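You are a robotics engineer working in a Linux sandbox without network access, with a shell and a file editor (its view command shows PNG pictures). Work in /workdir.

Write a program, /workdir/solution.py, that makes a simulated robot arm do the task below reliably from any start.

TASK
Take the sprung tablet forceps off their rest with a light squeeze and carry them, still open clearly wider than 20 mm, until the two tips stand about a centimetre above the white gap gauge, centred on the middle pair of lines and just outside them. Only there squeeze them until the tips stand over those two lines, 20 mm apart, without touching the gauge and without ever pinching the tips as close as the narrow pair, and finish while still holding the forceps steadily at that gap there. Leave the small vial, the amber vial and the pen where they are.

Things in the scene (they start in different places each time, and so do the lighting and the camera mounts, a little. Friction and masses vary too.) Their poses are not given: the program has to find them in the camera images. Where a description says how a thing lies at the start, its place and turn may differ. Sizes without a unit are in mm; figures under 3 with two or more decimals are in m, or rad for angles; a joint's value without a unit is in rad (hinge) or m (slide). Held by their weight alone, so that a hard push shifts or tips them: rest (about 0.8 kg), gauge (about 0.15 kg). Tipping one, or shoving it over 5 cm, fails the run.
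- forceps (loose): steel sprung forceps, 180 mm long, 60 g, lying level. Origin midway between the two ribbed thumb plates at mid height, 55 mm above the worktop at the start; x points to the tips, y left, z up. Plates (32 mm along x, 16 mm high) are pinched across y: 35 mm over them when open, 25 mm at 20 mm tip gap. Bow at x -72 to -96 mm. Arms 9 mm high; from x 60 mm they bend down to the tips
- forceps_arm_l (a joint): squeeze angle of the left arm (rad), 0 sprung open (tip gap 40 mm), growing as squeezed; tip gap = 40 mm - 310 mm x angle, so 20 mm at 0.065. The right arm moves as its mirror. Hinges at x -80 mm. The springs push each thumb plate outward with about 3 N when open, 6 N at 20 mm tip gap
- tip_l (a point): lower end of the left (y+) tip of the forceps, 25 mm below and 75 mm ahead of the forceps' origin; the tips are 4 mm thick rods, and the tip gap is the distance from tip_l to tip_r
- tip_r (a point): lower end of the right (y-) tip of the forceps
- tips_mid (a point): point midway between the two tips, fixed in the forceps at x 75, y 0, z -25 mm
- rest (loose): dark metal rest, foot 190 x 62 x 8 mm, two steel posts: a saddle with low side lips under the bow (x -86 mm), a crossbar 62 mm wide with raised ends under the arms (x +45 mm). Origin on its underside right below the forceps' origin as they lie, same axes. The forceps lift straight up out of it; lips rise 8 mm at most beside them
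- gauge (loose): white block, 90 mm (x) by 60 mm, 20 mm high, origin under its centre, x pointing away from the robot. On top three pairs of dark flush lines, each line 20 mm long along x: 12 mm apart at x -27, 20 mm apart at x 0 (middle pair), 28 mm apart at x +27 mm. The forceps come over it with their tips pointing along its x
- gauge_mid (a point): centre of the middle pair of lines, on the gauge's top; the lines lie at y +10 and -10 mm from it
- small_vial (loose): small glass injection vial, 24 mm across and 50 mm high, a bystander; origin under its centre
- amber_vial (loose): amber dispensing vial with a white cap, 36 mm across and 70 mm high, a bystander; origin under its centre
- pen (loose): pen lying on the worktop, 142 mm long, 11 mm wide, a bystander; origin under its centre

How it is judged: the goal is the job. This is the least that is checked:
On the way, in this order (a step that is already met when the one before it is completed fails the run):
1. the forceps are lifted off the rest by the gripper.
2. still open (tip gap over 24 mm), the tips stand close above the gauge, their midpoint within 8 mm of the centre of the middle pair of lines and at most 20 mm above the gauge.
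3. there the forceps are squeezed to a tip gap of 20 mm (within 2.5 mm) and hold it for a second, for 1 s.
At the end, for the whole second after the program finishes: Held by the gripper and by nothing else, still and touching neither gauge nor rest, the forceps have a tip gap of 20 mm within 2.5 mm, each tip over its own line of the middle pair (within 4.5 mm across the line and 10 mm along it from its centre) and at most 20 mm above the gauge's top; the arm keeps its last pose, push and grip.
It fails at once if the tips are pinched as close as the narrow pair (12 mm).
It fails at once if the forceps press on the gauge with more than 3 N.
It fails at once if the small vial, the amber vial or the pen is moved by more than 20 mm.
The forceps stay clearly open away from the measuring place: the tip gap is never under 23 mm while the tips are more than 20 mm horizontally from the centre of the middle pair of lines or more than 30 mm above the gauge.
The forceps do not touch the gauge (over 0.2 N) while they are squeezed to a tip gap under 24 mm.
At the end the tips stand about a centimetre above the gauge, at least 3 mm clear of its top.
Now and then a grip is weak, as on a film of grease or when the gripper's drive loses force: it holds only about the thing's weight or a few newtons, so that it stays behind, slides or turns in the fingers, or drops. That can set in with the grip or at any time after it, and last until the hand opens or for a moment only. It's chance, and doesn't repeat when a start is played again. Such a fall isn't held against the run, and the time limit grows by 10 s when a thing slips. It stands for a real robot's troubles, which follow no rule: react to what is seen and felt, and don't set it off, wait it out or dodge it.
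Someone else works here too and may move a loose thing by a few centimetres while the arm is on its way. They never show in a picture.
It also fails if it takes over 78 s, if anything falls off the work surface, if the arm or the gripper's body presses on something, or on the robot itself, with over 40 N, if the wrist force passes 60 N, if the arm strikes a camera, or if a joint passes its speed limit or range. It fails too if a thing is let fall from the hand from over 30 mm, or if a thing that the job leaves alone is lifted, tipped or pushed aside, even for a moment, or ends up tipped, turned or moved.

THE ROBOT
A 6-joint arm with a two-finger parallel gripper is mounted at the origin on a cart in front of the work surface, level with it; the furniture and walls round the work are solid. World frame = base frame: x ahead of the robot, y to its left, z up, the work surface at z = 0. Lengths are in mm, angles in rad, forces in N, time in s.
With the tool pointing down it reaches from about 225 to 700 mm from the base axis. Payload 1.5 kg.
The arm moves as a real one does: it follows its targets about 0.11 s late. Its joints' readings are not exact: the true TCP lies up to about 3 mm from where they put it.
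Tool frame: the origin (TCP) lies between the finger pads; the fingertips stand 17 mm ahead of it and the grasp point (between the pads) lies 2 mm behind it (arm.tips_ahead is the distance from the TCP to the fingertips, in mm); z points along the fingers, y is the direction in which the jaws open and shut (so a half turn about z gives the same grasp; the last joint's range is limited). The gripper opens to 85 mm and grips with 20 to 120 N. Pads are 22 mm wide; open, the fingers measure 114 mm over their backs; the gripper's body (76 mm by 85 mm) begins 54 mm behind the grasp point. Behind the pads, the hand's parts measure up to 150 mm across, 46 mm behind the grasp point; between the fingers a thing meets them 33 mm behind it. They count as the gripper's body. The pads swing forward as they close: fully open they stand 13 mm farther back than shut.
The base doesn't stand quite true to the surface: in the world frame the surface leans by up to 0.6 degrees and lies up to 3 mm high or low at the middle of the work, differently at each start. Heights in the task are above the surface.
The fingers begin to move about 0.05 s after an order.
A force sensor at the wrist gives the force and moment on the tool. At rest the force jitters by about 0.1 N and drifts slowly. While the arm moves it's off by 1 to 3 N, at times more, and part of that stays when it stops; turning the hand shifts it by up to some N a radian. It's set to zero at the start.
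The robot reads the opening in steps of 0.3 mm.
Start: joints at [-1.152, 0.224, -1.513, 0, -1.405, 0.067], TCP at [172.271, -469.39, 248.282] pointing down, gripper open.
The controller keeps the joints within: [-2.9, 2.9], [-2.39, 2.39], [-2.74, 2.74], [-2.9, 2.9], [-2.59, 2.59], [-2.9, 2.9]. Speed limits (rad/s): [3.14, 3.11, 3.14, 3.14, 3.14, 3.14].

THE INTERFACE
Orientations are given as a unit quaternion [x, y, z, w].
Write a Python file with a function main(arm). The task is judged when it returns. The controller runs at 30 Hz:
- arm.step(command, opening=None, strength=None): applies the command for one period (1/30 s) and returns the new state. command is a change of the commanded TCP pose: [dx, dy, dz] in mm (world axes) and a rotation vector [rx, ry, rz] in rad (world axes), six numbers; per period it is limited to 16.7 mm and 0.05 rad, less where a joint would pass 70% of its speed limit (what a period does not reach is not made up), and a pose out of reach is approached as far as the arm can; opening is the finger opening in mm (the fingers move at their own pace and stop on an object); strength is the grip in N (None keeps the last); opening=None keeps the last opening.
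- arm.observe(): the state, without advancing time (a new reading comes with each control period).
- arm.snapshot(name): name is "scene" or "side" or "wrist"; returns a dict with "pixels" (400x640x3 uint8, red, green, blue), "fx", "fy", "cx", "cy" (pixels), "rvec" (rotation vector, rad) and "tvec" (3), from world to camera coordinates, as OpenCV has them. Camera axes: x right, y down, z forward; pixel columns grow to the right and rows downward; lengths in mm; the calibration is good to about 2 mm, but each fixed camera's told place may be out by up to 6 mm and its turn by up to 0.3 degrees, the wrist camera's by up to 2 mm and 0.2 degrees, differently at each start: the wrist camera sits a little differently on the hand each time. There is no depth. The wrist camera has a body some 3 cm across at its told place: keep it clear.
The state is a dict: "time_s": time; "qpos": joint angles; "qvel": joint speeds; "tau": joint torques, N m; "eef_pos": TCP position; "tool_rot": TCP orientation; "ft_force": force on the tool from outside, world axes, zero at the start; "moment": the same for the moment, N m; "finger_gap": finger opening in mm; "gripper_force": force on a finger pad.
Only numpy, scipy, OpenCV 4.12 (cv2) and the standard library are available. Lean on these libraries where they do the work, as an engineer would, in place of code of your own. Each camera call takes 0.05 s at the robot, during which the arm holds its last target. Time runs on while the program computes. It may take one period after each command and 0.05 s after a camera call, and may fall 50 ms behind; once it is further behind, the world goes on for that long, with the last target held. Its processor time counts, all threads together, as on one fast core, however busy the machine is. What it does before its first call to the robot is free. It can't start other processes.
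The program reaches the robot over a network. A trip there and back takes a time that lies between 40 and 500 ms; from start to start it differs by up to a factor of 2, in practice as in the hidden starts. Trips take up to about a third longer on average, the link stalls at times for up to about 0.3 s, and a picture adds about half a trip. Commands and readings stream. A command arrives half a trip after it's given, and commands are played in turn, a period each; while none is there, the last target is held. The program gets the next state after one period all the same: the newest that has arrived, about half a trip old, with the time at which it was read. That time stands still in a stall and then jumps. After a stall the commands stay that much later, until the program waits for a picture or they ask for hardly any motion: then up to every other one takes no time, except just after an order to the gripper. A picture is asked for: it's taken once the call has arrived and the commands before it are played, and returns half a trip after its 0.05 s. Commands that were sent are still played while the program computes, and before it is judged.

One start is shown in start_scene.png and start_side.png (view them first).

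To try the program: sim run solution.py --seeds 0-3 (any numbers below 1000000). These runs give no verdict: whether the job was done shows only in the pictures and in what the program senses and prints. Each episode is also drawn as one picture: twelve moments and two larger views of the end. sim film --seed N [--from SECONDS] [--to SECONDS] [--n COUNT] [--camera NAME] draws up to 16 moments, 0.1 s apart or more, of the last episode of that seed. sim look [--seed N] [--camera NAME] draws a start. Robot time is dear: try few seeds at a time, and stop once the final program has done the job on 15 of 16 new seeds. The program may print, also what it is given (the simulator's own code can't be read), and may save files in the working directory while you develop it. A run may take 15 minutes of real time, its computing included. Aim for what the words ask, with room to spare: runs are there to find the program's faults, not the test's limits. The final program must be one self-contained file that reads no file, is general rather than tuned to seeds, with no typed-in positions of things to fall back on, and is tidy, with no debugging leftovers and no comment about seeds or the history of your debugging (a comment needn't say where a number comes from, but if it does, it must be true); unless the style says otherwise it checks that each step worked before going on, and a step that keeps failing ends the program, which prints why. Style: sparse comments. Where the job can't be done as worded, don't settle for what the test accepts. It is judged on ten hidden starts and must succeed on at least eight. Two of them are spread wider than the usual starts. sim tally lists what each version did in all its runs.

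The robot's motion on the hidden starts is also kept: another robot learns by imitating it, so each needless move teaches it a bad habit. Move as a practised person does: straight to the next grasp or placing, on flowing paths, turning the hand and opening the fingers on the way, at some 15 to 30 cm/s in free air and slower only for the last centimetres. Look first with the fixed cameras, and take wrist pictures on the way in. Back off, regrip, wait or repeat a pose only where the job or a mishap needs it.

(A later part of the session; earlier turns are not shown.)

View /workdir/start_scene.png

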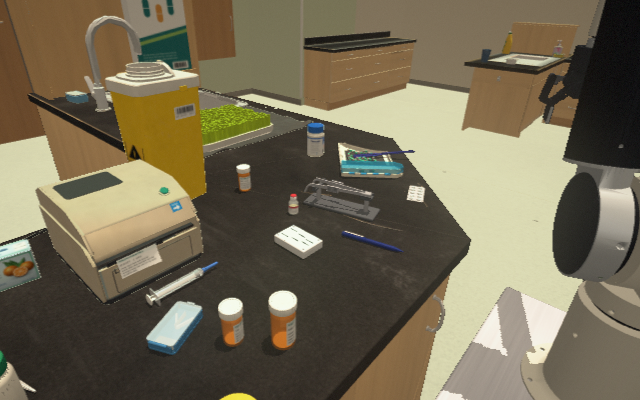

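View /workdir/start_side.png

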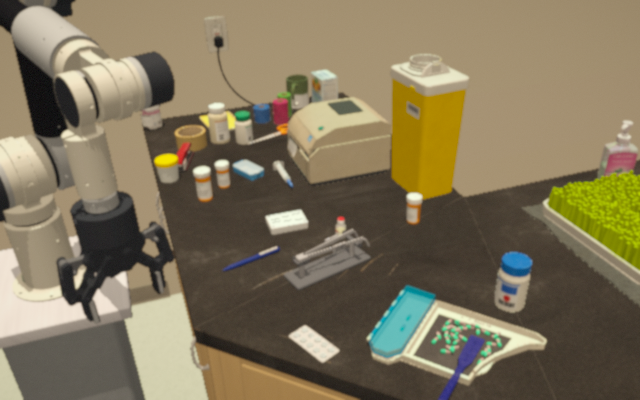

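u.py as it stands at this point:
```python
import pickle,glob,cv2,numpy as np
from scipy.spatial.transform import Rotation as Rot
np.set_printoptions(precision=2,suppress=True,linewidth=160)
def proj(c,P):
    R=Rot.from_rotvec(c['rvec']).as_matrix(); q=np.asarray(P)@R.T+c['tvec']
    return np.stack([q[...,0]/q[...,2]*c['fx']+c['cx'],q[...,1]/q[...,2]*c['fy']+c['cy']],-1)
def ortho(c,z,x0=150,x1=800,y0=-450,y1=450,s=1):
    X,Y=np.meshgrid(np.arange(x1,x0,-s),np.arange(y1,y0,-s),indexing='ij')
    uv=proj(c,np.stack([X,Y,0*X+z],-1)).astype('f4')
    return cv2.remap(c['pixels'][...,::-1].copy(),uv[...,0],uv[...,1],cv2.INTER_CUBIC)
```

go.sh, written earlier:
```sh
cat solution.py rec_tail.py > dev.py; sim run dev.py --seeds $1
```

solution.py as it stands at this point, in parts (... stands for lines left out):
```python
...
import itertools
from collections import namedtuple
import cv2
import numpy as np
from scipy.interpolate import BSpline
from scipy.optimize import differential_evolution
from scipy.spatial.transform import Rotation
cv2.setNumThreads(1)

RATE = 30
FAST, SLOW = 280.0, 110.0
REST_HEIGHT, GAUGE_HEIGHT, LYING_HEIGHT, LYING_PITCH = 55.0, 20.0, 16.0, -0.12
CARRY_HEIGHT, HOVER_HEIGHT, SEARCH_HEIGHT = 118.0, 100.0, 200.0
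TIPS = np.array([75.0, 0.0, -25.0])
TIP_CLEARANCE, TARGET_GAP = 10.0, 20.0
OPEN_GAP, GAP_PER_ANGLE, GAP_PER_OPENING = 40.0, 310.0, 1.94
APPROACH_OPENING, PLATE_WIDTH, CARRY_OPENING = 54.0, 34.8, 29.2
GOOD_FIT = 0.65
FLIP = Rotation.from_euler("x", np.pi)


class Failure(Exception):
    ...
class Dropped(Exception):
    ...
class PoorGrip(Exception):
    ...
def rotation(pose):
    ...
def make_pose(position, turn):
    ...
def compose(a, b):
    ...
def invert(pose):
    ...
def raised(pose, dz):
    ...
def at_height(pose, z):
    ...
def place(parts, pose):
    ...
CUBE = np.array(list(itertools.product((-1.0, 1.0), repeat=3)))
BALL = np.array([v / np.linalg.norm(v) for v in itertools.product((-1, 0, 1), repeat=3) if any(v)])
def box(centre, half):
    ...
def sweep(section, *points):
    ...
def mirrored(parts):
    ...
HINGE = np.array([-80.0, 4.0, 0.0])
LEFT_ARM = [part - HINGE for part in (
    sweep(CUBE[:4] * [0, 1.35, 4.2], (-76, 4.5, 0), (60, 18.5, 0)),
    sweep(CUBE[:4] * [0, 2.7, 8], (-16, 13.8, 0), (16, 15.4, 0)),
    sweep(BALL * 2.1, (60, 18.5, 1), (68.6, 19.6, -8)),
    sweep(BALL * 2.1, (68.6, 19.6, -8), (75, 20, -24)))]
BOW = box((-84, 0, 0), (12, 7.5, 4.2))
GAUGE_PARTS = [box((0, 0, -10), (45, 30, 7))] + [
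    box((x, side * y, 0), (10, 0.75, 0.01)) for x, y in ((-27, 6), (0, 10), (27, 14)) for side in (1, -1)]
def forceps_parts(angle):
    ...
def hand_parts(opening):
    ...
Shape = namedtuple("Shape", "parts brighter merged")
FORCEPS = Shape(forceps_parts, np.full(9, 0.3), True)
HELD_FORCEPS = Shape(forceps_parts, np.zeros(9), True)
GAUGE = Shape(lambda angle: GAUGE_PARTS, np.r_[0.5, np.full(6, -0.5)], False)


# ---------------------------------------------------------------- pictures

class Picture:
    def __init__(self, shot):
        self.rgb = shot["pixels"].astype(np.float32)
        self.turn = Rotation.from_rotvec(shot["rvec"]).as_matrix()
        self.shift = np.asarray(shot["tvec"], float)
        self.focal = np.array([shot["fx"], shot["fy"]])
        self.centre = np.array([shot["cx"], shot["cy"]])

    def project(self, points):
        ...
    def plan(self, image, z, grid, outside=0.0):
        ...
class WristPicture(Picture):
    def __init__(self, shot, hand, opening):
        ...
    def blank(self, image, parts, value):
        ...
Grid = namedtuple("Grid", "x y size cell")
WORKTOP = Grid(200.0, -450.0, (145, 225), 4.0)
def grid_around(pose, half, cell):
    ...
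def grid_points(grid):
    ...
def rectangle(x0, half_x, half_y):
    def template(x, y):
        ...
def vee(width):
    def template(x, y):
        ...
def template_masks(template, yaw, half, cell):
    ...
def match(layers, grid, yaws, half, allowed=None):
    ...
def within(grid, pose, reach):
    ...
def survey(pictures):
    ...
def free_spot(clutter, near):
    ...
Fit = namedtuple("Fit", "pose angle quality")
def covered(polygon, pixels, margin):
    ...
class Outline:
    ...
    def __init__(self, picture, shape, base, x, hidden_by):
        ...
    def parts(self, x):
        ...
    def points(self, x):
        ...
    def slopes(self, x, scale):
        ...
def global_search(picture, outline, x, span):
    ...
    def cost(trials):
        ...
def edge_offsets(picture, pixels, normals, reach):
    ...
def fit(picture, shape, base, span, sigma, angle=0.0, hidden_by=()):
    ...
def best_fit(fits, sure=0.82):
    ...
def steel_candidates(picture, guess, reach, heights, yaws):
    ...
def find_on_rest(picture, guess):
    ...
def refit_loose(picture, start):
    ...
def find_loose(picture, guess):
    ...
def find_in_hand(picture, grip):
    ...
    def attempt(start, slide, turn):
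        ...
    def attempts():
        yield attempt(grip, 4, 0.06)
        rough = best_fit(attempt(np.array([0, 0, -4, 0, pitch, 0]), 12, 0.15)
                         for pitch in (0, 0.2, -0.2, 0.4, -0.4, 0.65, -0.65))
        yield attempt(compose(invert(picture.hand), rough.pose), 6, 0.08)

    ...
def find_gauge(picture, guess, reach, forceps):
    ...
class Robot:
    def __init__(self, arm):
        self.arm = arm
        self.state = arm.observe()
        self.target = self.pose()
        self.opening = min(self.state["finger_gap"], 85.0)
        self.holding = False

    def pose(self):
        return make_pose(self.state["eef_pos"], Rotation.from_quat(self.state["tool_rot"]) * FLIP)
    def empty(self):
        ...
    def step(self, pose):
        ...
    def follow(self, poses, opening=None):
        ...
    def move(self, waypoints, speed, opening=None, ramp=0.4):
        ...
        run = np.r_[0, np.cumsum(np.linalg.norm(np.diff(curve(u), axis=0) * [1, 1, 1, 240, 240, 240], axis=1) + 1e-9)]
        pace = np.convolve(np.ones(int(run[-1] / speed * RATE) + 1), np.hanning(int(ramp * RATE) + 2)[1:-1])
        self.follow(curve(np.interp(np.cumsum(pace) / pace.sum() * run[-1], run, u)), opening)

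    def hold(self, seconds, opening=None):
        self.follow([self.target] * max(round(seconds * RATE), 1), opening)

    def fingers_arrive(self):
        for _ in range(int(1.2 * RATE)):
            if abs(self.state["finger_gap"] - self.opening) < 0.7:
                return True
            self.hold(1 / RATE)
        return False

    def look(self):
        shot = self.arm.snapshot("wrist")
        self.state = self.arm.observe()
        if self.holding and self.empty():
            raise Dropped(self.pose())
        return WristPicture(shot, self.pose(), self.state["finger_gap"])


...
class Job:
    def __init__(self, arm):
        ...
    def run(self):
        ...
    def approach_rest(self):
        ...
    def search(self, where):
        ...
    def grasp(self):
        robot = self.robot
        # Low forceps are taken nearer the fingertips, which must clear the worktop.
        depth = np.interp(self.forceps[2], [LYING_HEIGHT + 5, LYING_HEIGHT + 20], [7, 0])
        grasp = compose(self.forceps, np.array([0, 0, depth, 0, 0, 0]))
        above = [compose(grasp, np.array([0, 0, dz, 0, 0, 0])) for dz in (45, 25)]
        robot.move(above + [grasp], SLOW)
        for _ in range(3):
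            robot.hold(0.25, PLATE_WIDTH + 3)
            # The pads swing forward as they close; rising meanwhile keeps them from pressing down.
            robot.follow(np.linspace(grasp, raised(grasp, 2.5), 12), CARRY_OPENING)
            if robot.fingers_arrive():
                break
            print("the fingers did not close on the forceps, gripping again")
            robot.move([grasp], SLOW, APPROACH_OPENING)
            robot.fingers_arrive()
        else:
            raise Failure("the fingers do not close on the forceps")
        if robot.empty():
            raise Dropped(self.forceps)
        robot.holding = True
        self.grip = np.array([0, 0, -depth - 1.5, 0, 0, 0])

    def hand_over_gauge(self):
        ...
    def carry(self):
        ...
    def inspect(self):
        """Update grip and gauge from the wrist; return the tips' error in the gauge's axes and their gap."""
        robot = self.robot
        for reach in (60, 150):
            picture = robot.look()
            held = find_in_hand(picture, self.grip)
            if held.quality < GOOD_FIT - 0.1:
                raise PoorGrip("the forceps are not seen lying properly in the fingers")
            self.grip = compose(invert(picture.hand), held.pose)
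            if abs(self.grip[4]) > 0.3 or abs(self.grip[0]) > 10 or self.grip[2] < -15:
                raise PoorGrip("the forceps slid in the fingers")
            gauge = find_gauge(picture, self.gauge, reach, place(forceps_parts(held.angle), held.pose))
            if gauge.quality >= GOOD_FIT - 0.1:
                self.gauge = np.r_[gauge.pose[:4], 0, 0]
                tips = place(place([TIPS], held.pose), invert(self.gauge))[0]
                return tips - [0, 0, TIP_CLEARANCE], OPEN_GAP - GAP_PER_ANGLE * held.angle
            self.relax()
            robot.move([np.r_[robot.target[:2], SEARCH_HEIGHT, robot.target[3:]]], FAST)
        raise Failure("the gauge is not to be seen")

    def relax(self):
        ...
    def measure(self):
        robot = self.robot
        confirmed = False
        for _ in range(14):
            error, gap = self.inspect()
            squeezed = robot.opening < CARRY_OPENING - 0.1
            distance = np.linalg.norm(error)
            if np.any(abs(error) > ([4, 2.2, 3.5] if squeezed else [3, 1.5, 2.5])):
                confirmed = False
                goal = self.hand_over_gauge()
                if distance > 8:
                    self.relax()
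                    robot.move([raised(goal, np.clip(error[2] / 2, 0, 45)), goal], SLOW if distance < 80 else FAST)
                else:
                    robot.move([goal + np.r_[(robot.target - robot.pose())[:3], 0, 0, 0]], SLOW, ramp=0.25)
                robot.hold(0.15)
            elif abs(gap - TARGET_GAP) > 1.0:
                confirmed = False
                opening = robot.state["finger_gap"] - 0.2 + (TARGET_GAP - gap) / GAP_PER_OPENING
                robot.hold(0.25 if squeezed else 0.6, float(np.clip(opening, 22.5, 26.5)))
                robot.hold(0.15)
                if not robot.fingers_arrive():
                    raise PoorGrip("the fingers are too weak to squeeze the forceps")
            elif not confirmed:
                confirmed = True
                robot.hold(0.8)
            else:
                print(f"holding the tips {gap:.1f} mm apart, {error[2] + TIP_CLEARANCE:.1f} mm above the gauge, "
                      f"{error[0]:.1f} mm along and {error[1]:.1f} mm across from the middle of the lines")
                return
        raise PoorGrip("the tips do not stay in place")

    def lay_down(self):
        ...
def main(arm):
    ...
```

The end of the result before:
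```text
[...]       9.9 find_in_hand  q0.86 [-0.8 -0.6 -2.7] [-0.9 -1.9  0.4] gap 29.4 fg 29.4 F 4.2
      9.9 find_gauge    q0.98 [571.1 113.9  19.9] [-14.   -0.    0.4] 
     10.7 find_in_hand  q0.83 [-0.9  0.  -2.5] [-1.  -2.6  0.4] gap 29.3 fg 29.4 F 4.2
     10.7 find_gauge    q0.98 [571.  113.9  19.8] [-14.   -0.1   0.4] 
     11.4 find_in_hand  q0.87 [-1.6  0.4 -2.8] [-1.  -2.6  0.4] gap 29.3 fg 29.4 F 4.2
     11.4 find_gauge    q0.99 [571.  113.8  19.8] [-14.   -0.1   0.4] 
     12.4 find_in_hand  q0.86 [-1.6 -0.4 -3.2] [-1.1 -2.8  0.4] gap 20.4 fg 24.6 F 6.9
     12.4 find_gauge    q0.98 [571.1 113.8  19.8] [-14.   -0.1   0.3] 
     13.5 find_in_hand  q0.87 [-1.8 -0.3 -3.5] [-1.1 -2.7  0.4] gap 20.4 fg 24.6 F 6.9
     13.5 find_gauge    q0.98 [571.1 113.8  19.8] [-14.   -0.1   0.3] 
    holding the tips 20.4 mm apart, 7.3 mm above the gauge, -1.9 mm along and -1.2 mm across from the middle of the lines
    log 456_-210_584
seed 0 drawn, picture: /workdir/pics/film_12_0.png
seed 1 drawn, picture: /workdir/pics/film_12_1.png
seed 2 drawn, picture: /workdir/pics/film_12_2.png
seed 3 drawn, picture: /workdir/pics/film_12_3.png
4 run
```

```bash
cd /workdir; cat > tr.py <<'E'
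from u import *;import sys
L,T,F=pickle.load(open(f'd/L{sys.argv[1]}.pkl','rb'));a,b=map(float,sys.argv[2:4]);k=int(sys.argv[4])
P=L[0][2]['eef_pos'].copy();ts=[l[2]['time_s'] for l in L]
for i,(c,o,s) in enumerate(T):
    P=P+c[:3]
    if a<s['time_s']<b and i%k==0: print('%.2f'%s['time_s'],P,s['eef_pos']-P,'%.1f %.1f %.1f'%(o,s['finger_gap'],s['gripper_force']),s['ft_force'])
print(ts)
E
python3 tr.py 632_102_604 4.6 6.6 2;python3 tr.py 632_102_604 8.8 11.6 1
```

View /workdir/pics/film_12_2.png

```text
4.62 [632.05  94.74  96.29] [-0.32  6.84 18.21] 54.0 54.0 0.0 [0.33 0.19 0.79]
4.67 [632.05  94.33  89.42] [ 0.51  7.4  23.76] 54.0 54.0 0.0 [0.01 0.63 1.39]
4.75 [632.05  94.33  82.48] [ 1.59  6.21 25.88] 54.0 54.0 0.0 [0.5  0.64 0.5 ]
4.81 [632.05  94.33  75.54] [ 1.    4.23 27.1 ] 54.0 54.0 0.0 [ 0.48  0.87 -0.09]
4.88 [632.05  94.33  68.78] [ 0.42  2.3  26.57] 54.0 54.0 0.0 [ 0.42 -0.1   0.35]
4.94 [632.05  94.33  62.97] [ 0.16  1.24 24.93] 54.0 54.0 0.0 [-0.   -0.01 -0.01]
5.01 [632.05  94.33  58.97] [ 0.06  0.72 21.6 ] 54.0 54.0 0.0 [-0.01  0.11 -0.75]
5.08 [632.05  94.33  57.02] [ 0.01  0.43 16.48] 54.0 54.0 0.0 [ 0.15  0.33 -0.34]
5.14 [632.05  94.33  56.49] [-0.09  0.22 10.46] 54.0 54.0 0.0 [-0.36 -0.11 -0.13]
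5.21 [632.05  94.33  56.46] [-0.27  0.04  5.18] 52.0 54.0 0.0 [-0.29 -0.   -0.58]
5.28 [632.05  94.33  56.46] [-0.37 -0.08  1.82] 47.9 54.0 0.0 [-0.04  0.32 -0.2 ]
5.34 [632.05  94.33  56.46] [-0.28 -0.13  0.48] 43.9 54.0 0.0 [-0.26  0.35 -0.14]
5.41 [632.05  94.33  56.46] [-0.05 -0.12  0.38] 39.8 51.0 0.0 [-0.28  0.6   0.41]
5.48 [632.05  94.33  56.46] [ 0.04 -0.12  0.37] 37.1 46.5 0.0 [-0.37  0.62  0.17]
5.55 [632.05  94.33  56.92] [ 0.06 -0.13 -0.08] 35.6 42.3 0.0 [-0.35  0.33  0.16]
5.62 [632.05  94.33  57.37] [ 0.07 -0.14 -0.54] 34.2 38.4 0.0 [-0.4  0.4  0.3]
5.68 [632.05  94.33  57.83] [ 0.07 -0.13 -0.99] 32.8 36.4 0.0 [-0.34  0.47  0.33]
5.74 [632.05  94.33  58.28] [ 0.09 -0.15 -1.41] 31.3 35.3 2.8 [-0.33  0.18  2.06]
5.80 [632.05  94.33  58.74] [ 0.14 -0.15 -1.81] 29.9 34.2 3.5 [-0.05  0.15  4.98]
5.88 [632.05  94.33  58.96] [ 0.24 -0.29 -1.92] 29.2 32.5 4.3 [-0.21  0.52  8.18]
5.95 [632.05  94.33  58.96] [ 0.31 -0.33 -1.83] 29.2 30.8 5.0 [ 0.01  1.07 10.7 ]
6.01 [632.05  94.33  58.96] [ 0.34 -0.39 -1.81] 29.2 29.7 5.6 [ 0.21  0.72 12.03]
6.08 [632.05  94.33  59.43] [ 0.35 -0.44 -2.27] 29.2 29.4 5.7 [ 0.39  0.85 11.59]
6.14 [632.05  94.33  62.39] [ 0.35 -0.44 -5.24] 29.2 29.4 5.5 [ 0.35  0.75 11.39]
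6.22 [632.05  94.33  70.15] [  0.35  -0.45 -13.  ] 29.2 29.4 5.5 [ 0.46  0.68 11.39]
6.28 [632.05  94.33  83.31] [  0.35  -0.44 -26.16] 29.2 29.4 5.5 [ 0.43  0.82 11.38]
6.34 [631.83  93.66 100.13] [  0.43   0.21 -42.8 ] 29.2 29.4 4.3 [0.47 0.8  0.27]
6.42 [627.5   80.52 110.61] [  1.99  12.8  -50.51] 29.2 29.4 4.3 [-0.44  0.48 -2.43]
6.48 [622.14  64.28 115.11] [  5.58  28.68 -45.73] 29.2 29.4 4.3 [-0.35  0.82 -1.89]
6.55 [616.65  47.66 117.59] [ 11.89  44.9  -32.73] 29.2 29.4 4.3 [ 0.97  1.63 -1.01]
[0.1583, 0.3833, 4.0083, 7.975, 9.3333, 10.1, 10.8167, 11.55, 12.2667, 12.975, 13.675, 14.4167, 15.1417, 15.9, 16.6167, 17.4167, 18.1333, 23.125, 24.65, 28.1583, 29.3833, 30.4417, 31.5917]
8.82 [ 545.65 -226.42   54.77] [-2.86  2.84 17.2 ] 29.2 29.4 4.3 [ 0.07 -0.26 -0.42]
8.86 [ 545.66 -226.44   54.  ] [-2.2   1.81 14.68] 29.2 29.4 4.3 [-0.08 -0.07 -0.36]
8.90 [ 545.66 -226.44   53.61] [-1.59  0.83 11.08] 29.2 29.4 4.3 [ 0.49  0.25 -0.58]
8.93 [ 545.66 -226.44   53.46] [-1.34  0.41  8.98] 29.2 29.4 4.3 [ 0.19  0.13 -1.05]
8.97 [ 545.66 -226.44   53.42] [-1.04 -0.05  5.73] 29.2 29.4 4.3 [-0.12  0.16 -1.44]
8.98 [ 545.66 -226.44   53.42] [-0.89 -0.19  4.67] 29.2 29.4 4.3 [-0.02  0.08 -0.78]
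9.03 [ 545.66 -226.44   53.42] [-0.42 -0.37  2.31] 29.2 29.4 4.3 [-0.31  0.12 -1.17]
9.07 [ 545.66 -226.44   53.42] [-0.12 -0.33  1.39] 29.2 29.4 4.3 [ 0.04  0.17 -0.94]
9.10 [ 545.66 -226.44   53.42] [ 0.11 -0.37  0.92] 29.2 29.4 4.3 [-0.04  0.37 -0.72]
9.50 [ 545.7  -226.34   53.47] [ 0.5  -0.62  0.75] 29.2 29.4 4.3 [-0.    0.19 -0.53]
9.54 [ 545.85 -226.01   53.61] [ 0.35 -0.95  0.61] 29.2 29.4 4.3 [-0.14  0.05 -0.57]
9.57 [ 546.11 -225.45   53.85] [ 0.1  -1.51  0.37] 29.2 29.4 4.3 [-0.06  0.21 -0.43]
9.60 [ 546.41 -224.79   54.13] [-0.2  -2.17  0.09] 29.2 29.4 4.3 [-0.09  0.07 -0.5 ]
9.62 [ 546.66 -224.23   54.37] [-0.45 -2.73 -0.15] 29.2 29.4 4.3 [-0.11  0.13 -0.54]
9.62 [ 546.81 -223.9    54.52] [-0.6  -3.06 -0.3 ] 29.2 29.4 4.3 [-0.11  0.13 -0.54]
9.62 [ 546.86 -223.81   54.56] [-0.65 -3.16 -0.34] 29.2 29.4 4.3 [-0.11  0.13 -0.54]
9.73 [ 546.86 -223.81   54.56] [-0.65 -3.16 -0.34] 29.2 29.4 4.3 [-0.22  0.04 -0.53]
9.78 [ 546.86 -223.81   54.56] [-0.65 -3.16 -0.34] 29.2 29.4 4.3 [-0.05  0.1  -0.52]
9.79 [ 546.86 -223.81   54.56] [-0.65 -3.16 -0.34] 29.2 29.4 4.3 [-0.09  0.11 -0.38]
9.83 [ 546.86 -223.81   54.56] [-0.65 -3.16 -0.34] 29.2 29.4 4.3 [-0.1   0.05 -0.43]
10.25 [ 546.9  -223.71   54.59] [ 0.1  -1.34 -0.37] 29.2 29.4 4.3 [-0.01 -0.21 -0.74]
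10.28 [ 547.03 -223.4    54.7 ] [ 0.03 -1.49 -0.48] 29.2 29.4 4.3 [ 0.05  0.08 -0.7 ]
10.32 [ 547.26 -222.87   54.89] [-0.15 -1.89 -0.68] 29.2 29.4 4.3 [ 0.14  0.04 -0.9 ]
10.36 [ 547.53 -222.25   55.12] [-0.36 -2.37 -0.9 ] 29.2 29.4 4.3 [ 0.14 -0.07 -0.71]
10.38 [ 547.77 -221.72   55.31] [-0.56 -2.83 -1.09] 29.2 29.4 4.3 [-0.05  0.22 -0.65]
10.43 [ 547.9  -221.41   55.42] [-0.65 -3.02 -1.2 ] 29.2 29.4 4.3 [-0.05 -0.06 -0.74]
10.46 [ 547.94 -221.32   55.45] [-0.62 -2.96 -1.23] 29.2 29.4 4.3 [-0.03 -0.12 -0.66]
10.48 [ 547.94 -221.32   55.45] [-0.55 -2.77 -1.23] 29.2 29.4 4.3 [-0.19 -0.16 -0.9 ]
10.52 [ 547.94 -221.32   55.45] [-0.4  -2.39 -1.23] 29.2 29.4 4.3 [ 0.31 -0.13 -0.89]
10.54 [ 547.94 -221.32   55.45] [-0.42 -1.96 -1.23] 29.2 29.4 4.3 [-0.01 -0.05 -0.78]
10.58 [ 547.94 -221.32   55.45] [-0.49 -1.18 -1.17] 29.2 29.4 4.3 [ 0.01 -0.06 -1.02]
10.97 [ 547.92 -221.43   55.45] [-0.07  0.03  0.28] 29.2 29.4 4.3 [ 0.34  0.01 -0.65]
11.01 [ 547.86 -221.79   55.43] [-0.02  0.39  0.31] 29.2 29.4 4.3 [ 0.22 -0.03 -0.6 ]
11.03 [ 547.76 -222.42   55.39] [0.08 1.03 0.35] 29.2 29.4 4.3 [ 0.31 -0.09 -0.75]
11.07 [ 547.63 -223.16   55.35] [0.2  1.76 0.41] 29.2 29.4 4.3 [ 0.32  0.01 -0.7 ]
11.11 [ 547.53 -223.79   55.32] [0.3  2.39 0.45] 29.2 29.4 4.3 [ 0.23  0.05 -0.62]
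11.14 [ 547.47 -224.15   55.3 ] [0.36 2.76 0.48] 29.2 29.4 4.3 [ 0.31 -0.02 -0.77]
11.18 [ 547.45 -224.26   55.29] [0.36 2.87 0.48] 29.2 29.4 4.3 [ 0.24 -0.01 -0.69]
11.21 [ 547.45 -224.26   55.29] [0.35 2.88 0.48] 29.2 29.4 4.3 [ 0.29 -0.1  -0.59]
11.24 [ 547.45 -224.26   55.29] [0.32 2.89 0.48] 29.2 29.4 4.3 [ 0.2  -0.05 -0.6 ]
11.28 [ 547.45 -224.26   55.29] [0.28 2.9  0.48] 29.2 29.4 4.3 [ 0.19  0.16 -0.46]
11.31 [ 547.45 -224.26   55.29] [0.25 2.92 0.48] 29.2 29.4 4.3 [ 0.17 -0.09 -0.45]
[0.1583, 0.3833, 4.0083, 7.975, 9.3333, 10.1, 10.8167, 11.55, 12.2667, 12.975, 13.675, 14.4167, 15.1417, 15.9, 16.6167, 17.4167, 18.1333, 23.125, 24.65, 28.1583, 29.3833, 30.4417, 31.5917]
```

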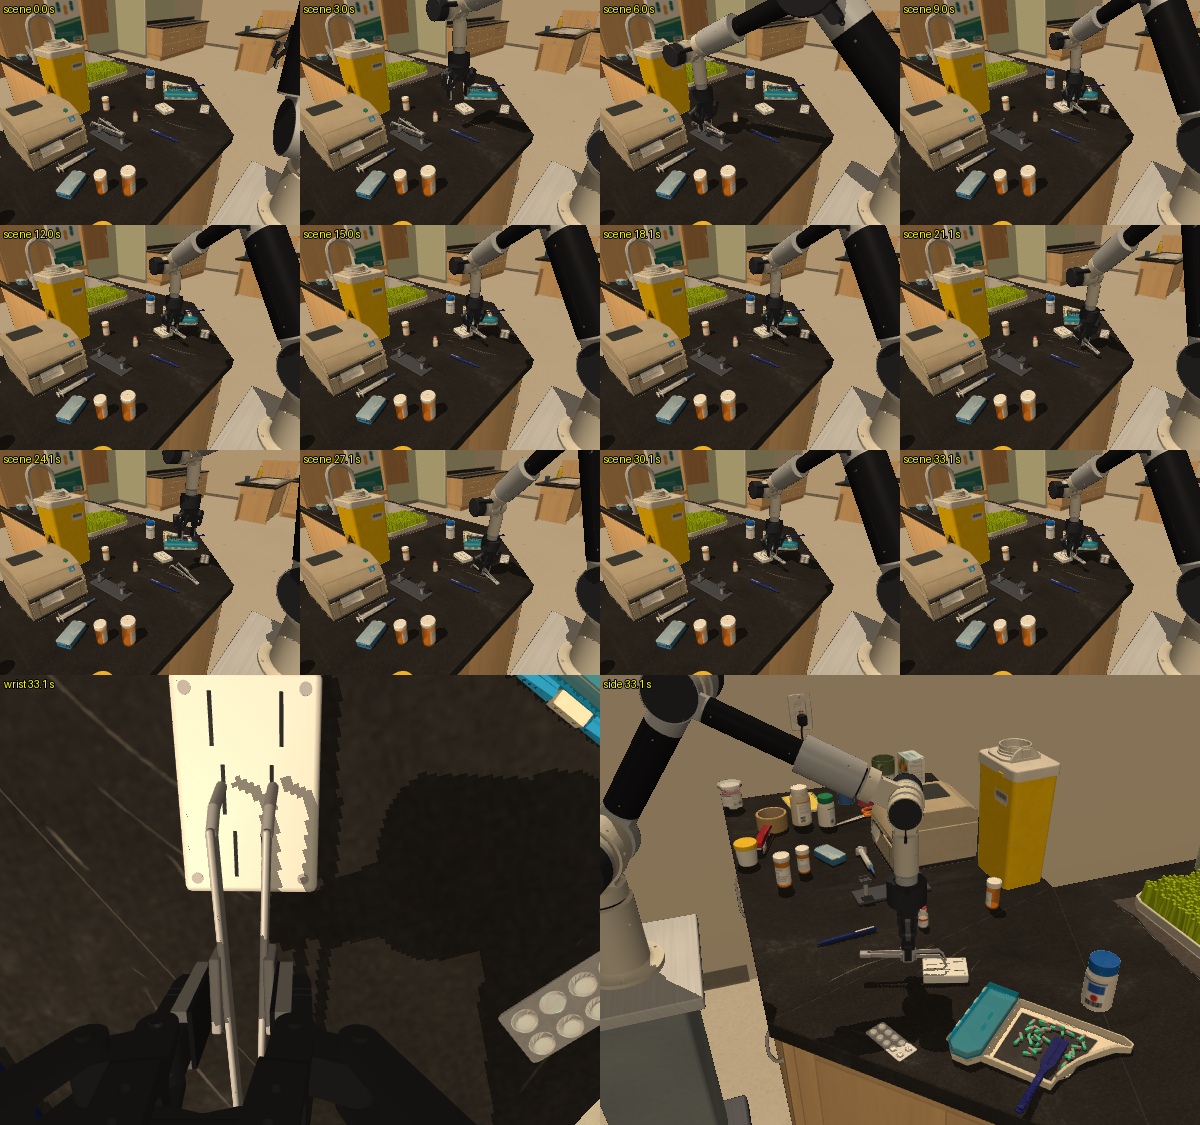

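```bash
cd /workdir; python3 - <<'E'
s=open('solution.py').read()
def rep(a,b):
    global s
    assert s.count(a)==1,a
    s=s.replace(a,b)
rep('''class Picture:
''','''def camera_pose(shot):
    return invert(make_pose(shot["tvec"], Rotation.from_rotvec(shot["rvec"])))


class Picture:
''')
rep('''        self.holding = False

    def pose''','''        self.holding = False
        self.hand_in_camera = compose(invert(camera_pose(arm.snapshot("wrist"))), self.target)

    def pose''')
rep('''WristPicture(shot, self.pose(), self.state''','''WristPicture(shot, compose(camera_pose(shot), self.hand_in_camera), self.state''')
rep('''    def fingers_arrive(self):''','''    def settle(self):
        for _ in range(int(0.6 * RATE)):
            if np.linalg.norm(self.state["eef_pos"] - self.target[:3]) < 1.5:
                return
            self.hold(1 / RATE)

    def fingers_arrive(self):''')
rep('''                    robot.move([goal + np.r_[(robot.target - robot.pose())[:3], 0, 0, 0]], SLOW, ramp=0.25)
                robot.hold(0.15)
''','''                    robot.move([goal], SLOW, ramp=0.25)
                robot.settle()
''')
rep("([4, 2.2, 3.5] if squeezed else [3, 1.5, 2.5])","([5, 2.5, 4] if squeezed else [3.5, 1.8, 3])")
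rep('''        # Low forceps are taken nearer the fingertips, which must clear the worktop.
        depth = np.interp(self.forceps[2], [LYING_HEIGHT + 5, LYING_HEIGHT + 20], [7, 0])
        grasp = compose(self.forceps, np.array([0, 0, depth, 0, 0, 0]))
        above = [compose(grasp, np.array([0, 0, dz, 0, 0, 0])) for dz in (45, 25)]
        robot.move(above + [grasp], SLOW)
        for _ in range(3):
            robot.hold(0.25, PLATE_WIDTH + 3)
            # The pads swing forward as they close; rising meanwhile keeps them from pressing down.
            robot.follow(np.linspace(grasp, raised(grasp, 2.5), 12), CARRY_OPENING)
''','''        # Low forceps are taken nearer the fingertips, which must clear the worktop.
        height = np.interp(self.forceps[2], [LYING_HEIGHT + 5, LYING_HEIGHT + 20], [5, -2])
        *above, grasp = (compose(self.forceps, np.array([BALANCE_X, 0, height + dz, 0, 0, 0])) for dz in (45, 25, 0))
        robot.move(above + [grasp], SLOW, APPROACH_OPENING - 6)
        for _ in range(3):
            # The pads swing forward as they close; rising meanwhile keeps them from pressing down.
            robot.follow(np.linspace(grasp, raised(grasp, 2.5), 8), PLATE_WIDTH + 2)
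            robot.follow(np.linspace(robot.target, raised(grasp, 6), 12), CARRY_OPENING)
''')
rep("np.array([0, 0, -depth - 1.5, 0, 0, 0])","np.array([-BALANCE_X, 0, -height - 3, 0, 0, 0])")
rep("TIP_CLEARANCE, TARGET_GAP =","BALANCE_X = -5.0\nTIP_CLEARANCE, TARGET_GAP =")
rep("abs(self.grip[0]) > 10 or self.grip[2] < -15","abs(self.grip[0]) > 14 or self.grip[2] < -16")
rep("np.array([0, 0, -4, 0, pitch, 0])","np.array([-BALANCE_X, 0, -4, 0, pitch, 0])")
open('solution.py','w').write(s)
E
sh go.sh 2-7
```

```text
seed 2: ran (13.3 s, 0.77 s of it while the program computed)
  peaks (forces smoothed over 0.04 s; joint_speed as a share of its limit): {'wrist_N': 2.16, 'joint_speed': 0.2}; upsets: ['gauge was moved 19 mm at 7.4 s']
  printed:
    survey [632. 102.] 0 [ 604. -230.] -18
      4.2 find_on_rest  q0.89 [632.2  94.3  56.6] [2.5 0.1 0.2] 
      8.1 find_in_hand  q0.89 [ 3.7 -0.6  0.2] [-0.7 -1.4  0.6] gap 29.5 fg 29.4 F 4.4
      8.1 find_gauge    q0.99 [ 617.2 -248.2   19.4] [-18.3  -0.    0.2] 
      9.5 find_in_hand  q0.91 [ 3.7 -0.5 -0.2] [-0.7 -1.1  0.4] gap 29.8 fg 29.4 F 4.4
      9.5 find_gauge    q0.99 [ 617.7 -247.9   19.1] [-18.3   0.    0.3] 
     10.7 find_in_hand  q0.91 [ 3.2 -0.6 -0.8] [-0.8 -1.8  0.5] gap 19.5 fg 24.4 F 7.8
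     10.7 find_gauge    q0.99 [ 617.7 -247.9   19.2] [-18.2   0.    0.2] 
     11.8 find_in_hand  q0.91 [ 3.2 -0.6 -0.5] [-0.8 -1.8  0.6] gap 19.4 fg 24.4 F 7.8
     11.8 find_gauge    q0.99 [ 617.7 -247.9   19.2] [-18.2   0.    0.2] 
    holding the tips 19.4 mm apart, 10.5 mm above the gauge, -0.6 mm along and -0.8 mm across from the middle of the lines
    log 632_102_604
seed 3: ran (11.74 s, 0.75 s of it while the program computed)
  peaks (forces smoothed over 0.04 s; joint_speed as a share of its limit): {'wrist_N': 2.14, 'joint_speed': 0.2}; upsets: ['gauge was moved 25 mm at 5.6 s']
  printed:
    survey [ 456. -210.] -6 [584.  94.] -12
      3.0 find_on_rest  q0.85 [ 456.8 -217.8   53.7] [-6.6 -0.2  0.4] 
      6.8 find_in_hand  q0.85 [ 4.4 -0.3 -0.7] [-0.8 -1.8  0.3] gap 29.7 fg 29.4 F 4.4
      6.8 find_gauge    q0.96 [571.1 114.1  19.9] [-13.9  -0.1   0.5] 
      8.1 find_in_hand  q0.85 [ 4.1 -0.3 -0.6] [-0.8 -2.2  0.3] gap 29.6 fg 29.4 F 4.4
      8.1 find_gauge    q0.98 [571.  113.8  19.8] [-14.   -0.1   0.4] 
      9.2 find_in_hand  q0.87 [ 3.8 -0.5 -1. ] [-0.9 -2.2  0.4] gap 19.8 fg 24.4 F 7.6
      9.2 find_gauge    q0.99 [571.  113.8  19.8] [-14.   -0.1   0.3] 
     10.3 find_in_hand  q0.86 [ 3.8 -0.5 -0.9] [-0.9 -2.4  0.3] gap 19.8 fg 24.4 F 7.6
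     10.3 find_gauge    q0.99 [571.1 113.8  19.8] [-14.   -0.1   0.3] 
    holding the tips 19.8 mm apart, 10.7 mm above the gauge, -0.7 mm along and -0.6 mm across from the middle of the lines
    log 456_-210_584
seed 4: ran (12.28 s, 0.78 s of it while the program computed)
  peaks (forces smoothed over 0.04 s; joint_speed as a share of its limit): {'wrist_N': 1.96, 'joint_speed': 0.26}
  printed:
    survey [560. -10.] -24 [ 600. -150.] -12
      3.7 find_on_rest  q0.95 [558.7  -6.   56.8] [-22.7  -0.2   0.7] 
      7.3 find_in_hand  q0.89 [ 4.4 -0.2  0.4] [-0.4 -0.8  0.6] gap 29.8 fg 29.4 F 4.4
      7.3 find_gauge    q0.97 [ 602.2 -145.9   21.6] [-13.3  -0.    0.1] 
      8.6 find_in_hand  q0.91 [ 4.1 -0.2  0.4] [-0.4 -0.9  0.5] gap 29.7 fg 29.4 F 4.4
      8.6 find_gauge    q0.99 [ 602.4 -146.1   21.8] [-13.4   0.    0.2] 
      9.7 find_in_hand  q0.88 [ 3.3 -0.2 -0.5] [-0.6 -1.8  0.8] gap 19.6 fg 24.4 F 7.7
      9.7 find_gauge    q0.99 [ 602.4 -146.1   21.9] [-13.4   0.    0.2] 
     10.8 find_in_hand  q0.88 [ 3.5 -0.2 -0.4] [-0.5 -1.6  0.8] gap 19.6 fg 24.4 F 7.7
     10.8 find_gauge    q0.99 [ 602.4 -146.1   21.9] [-13.4   0.    0.2] 
    holding the tips 19.6 mm apart, 10.2 mm above the gauge, -0.8 mm along and -0.2 mm across from the middle of the lines
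    log 560_-10_600
seed 5: ran (12.67 s, 0.93 s of it while the program computed)
  peaks (forces smoothed over 0.04 s; joint_speed as a share of its limit): {'wrist_N': 2.45, 'joint_speed': 0.26}
  printed:
    survey [ 572. -258.] 6 [520.  46.] -18
      3.5 find_on_rest  q0.76 [ 573.6 -258.5   52.4] [ 5.6 -0.6  0.6] 
      7.6 find_in_hand  q0.90 [ 4.7 -0.8  0.9] [-0.7 -0.7  0.6] gap 29.6 fg 29.4 F 4.4
      7.6 find_gauge    q0.99 [521.   40.4  20.2] [-18.7   0.1   0.1] 
      8.9 find_in_hand  q0.90 [ 4.4 -0.7  0.1] [-0.8 -1.   0.7] gap 29.6 fg 29.4 F 4.4
      8.9 find_gauge    q0.99 [521.1  40.4  20.1] [-18.7   0.1   0.3] 
     10.0 find_in_hand  q0.89 [ 4.1 -0.9  0.1] [-0.8 -0.9  0.8] gap 19.7 fg 24.4 F 7.5
     10.0 find_gauge    q0.99 [521.1  40.4  20.1] [-18.7   0.2   0.3] 
     11.2 find_in_hand  q0.89 [ 4.2 -1.   0.6] [-0.7 -0.8  0.8] gap 19.6 fg 24.4 F 7.5
     11.2 find_gauge    q0.99 [521.1  40.4  20.1] [-18.6   0.2   0.3] 
    holding the tips 19.6 mm apart, 10.3 mm above the gauge, -0.5 mm along and -0.5 mm across from the middle of the lines
    log 572_-258_520
seed 6: ran (12.56 s, 0.68 s of it while the program computed)
  peaks (forces smoothed over 0.04 s; joint_speed as a share of its limit): {'wrist_N': 2.1, 'joint_speed': 0.24}
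  printed:
    survey [556.  66.] -12 [ 584. -138.] 0
      4.2 find_on_rest  q0.91 [547.7  66.8  60.1] [-11.4  -0.2   0.6] 
      7.5 find_in_hand  q0.88 [ 4.1 -0.8 -0.3] [-0.9 -0.8  0.5] gap 29.8 fg 29.4 F 4.4
      7.5 find_gauge    q0.98 [ 578.9 -133.5   24.2] [-7.1  0.   0.1] 
      8.9 find_in_hand  q0.89 [ 3.7 -0.8 -0. ] [-0.9 -1.2  0.4] gap 29.5 fg 29.4 F 4.4
      8.9 find_gauge    q0.99 [ 579.  -133.7   24.4] [-7.1  0.2  0.3] 
      9.9 find_in_hand  q0.92 [ 3.2 -0.9 -0.9] [-1.2 -2.   0.5] gap 19.7 fg 24.4 F 7.6
      9.9 find_gauge    q0.99 [ 579.  -133.7   24.4] [-7.2  0.2  0.2] 
     11.1 find_in_hand  q0.92 [ 3.2 -0.9 -1. ] [-1.2 -2.   0.5] gap 19.7 fg 24.4 F 7.6
     11.1 find_gauge    q0.99 [ 579.  -133.7   24.4] [-7.2  0.2  0.2] 
    holding the tips 19.7 mm apart, 11.0 mm above the gauge, -0.4 mm along and -0.5 mm across from the middle of the lines
    log 556_66_584
seed 7: ran (12.29 s, 0.73 s of it while the program computed)
  peaks (forces smoothed over 0.04 s; joint_speed as a share of its limit): {'wrist_N': 2.35, 'joint_speed': 0.26}
  printed:
    survey [ 568. -194.] -12 [500. -22.] 12
      3.5 find_on_rest  q0.94 [ 574.7 -197.4   56.6] [-10.   -0.4   0.5] 
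      7.1 find_in_hand  q0.88 [4.3 0.2 0.6] [-0.2 -1.   0.7] gap 29.6 fg 29.4 F 4.4
      7.1 find_gauge    q0.98 [508.6 -24.6  22.9] [12.7 -0.   0.2] 
      8.5 find_in_hand  q0.88 [4.2 0.2 0.6] [-0.2 -1.1  0.6] gap 29.6 fg 29.4 F 4.4
      8.5 find_gauge    q0.98 [508.7 -24.5  22.8] [12.7  0.   0.4] 
      9.6 find_in_hand  q0.86 [ 3.7  0.3 -0.3] [-0.4 -2.1  0.5] gap 19.8 fg 24.4 F 7.7
      9.6 find_gauge    q0.98 [508.8 -24.5  22.9] [12.7  0.   0.3] 
     10.8 find_in_hand  q0.87 [ 3.5  0.4 -0.7] [-0.5 -2.4  0.6] gap 19.8 fg 24.4 F 7.7
     10.8 find_gauge    q0.99 [508.8 -24.5  22.9] [12.7  0.   0.3] 
    holding the tips 19.8 mm apart, 11.2 mm above the gauge, -0.6 mm along and -0.6 mm across from the middle of the lines
    log 568_-194_500
seed 2 drawn, picture: /workdir/pics/film_18_2.png
seed 3 drawn, picture: /workdir/pics/film_18_3.png
seed 4 drawn, picture: /workdir/pics/film_18_4.png
seed 5 drawn, picture: /workdir/pics/film_18_5.png
seed 6 drawn, picture: /workdir/pics/film_18_6.png
seed 7 drawn, picture: /workdir/pics/film_18_7.png
6 run
```

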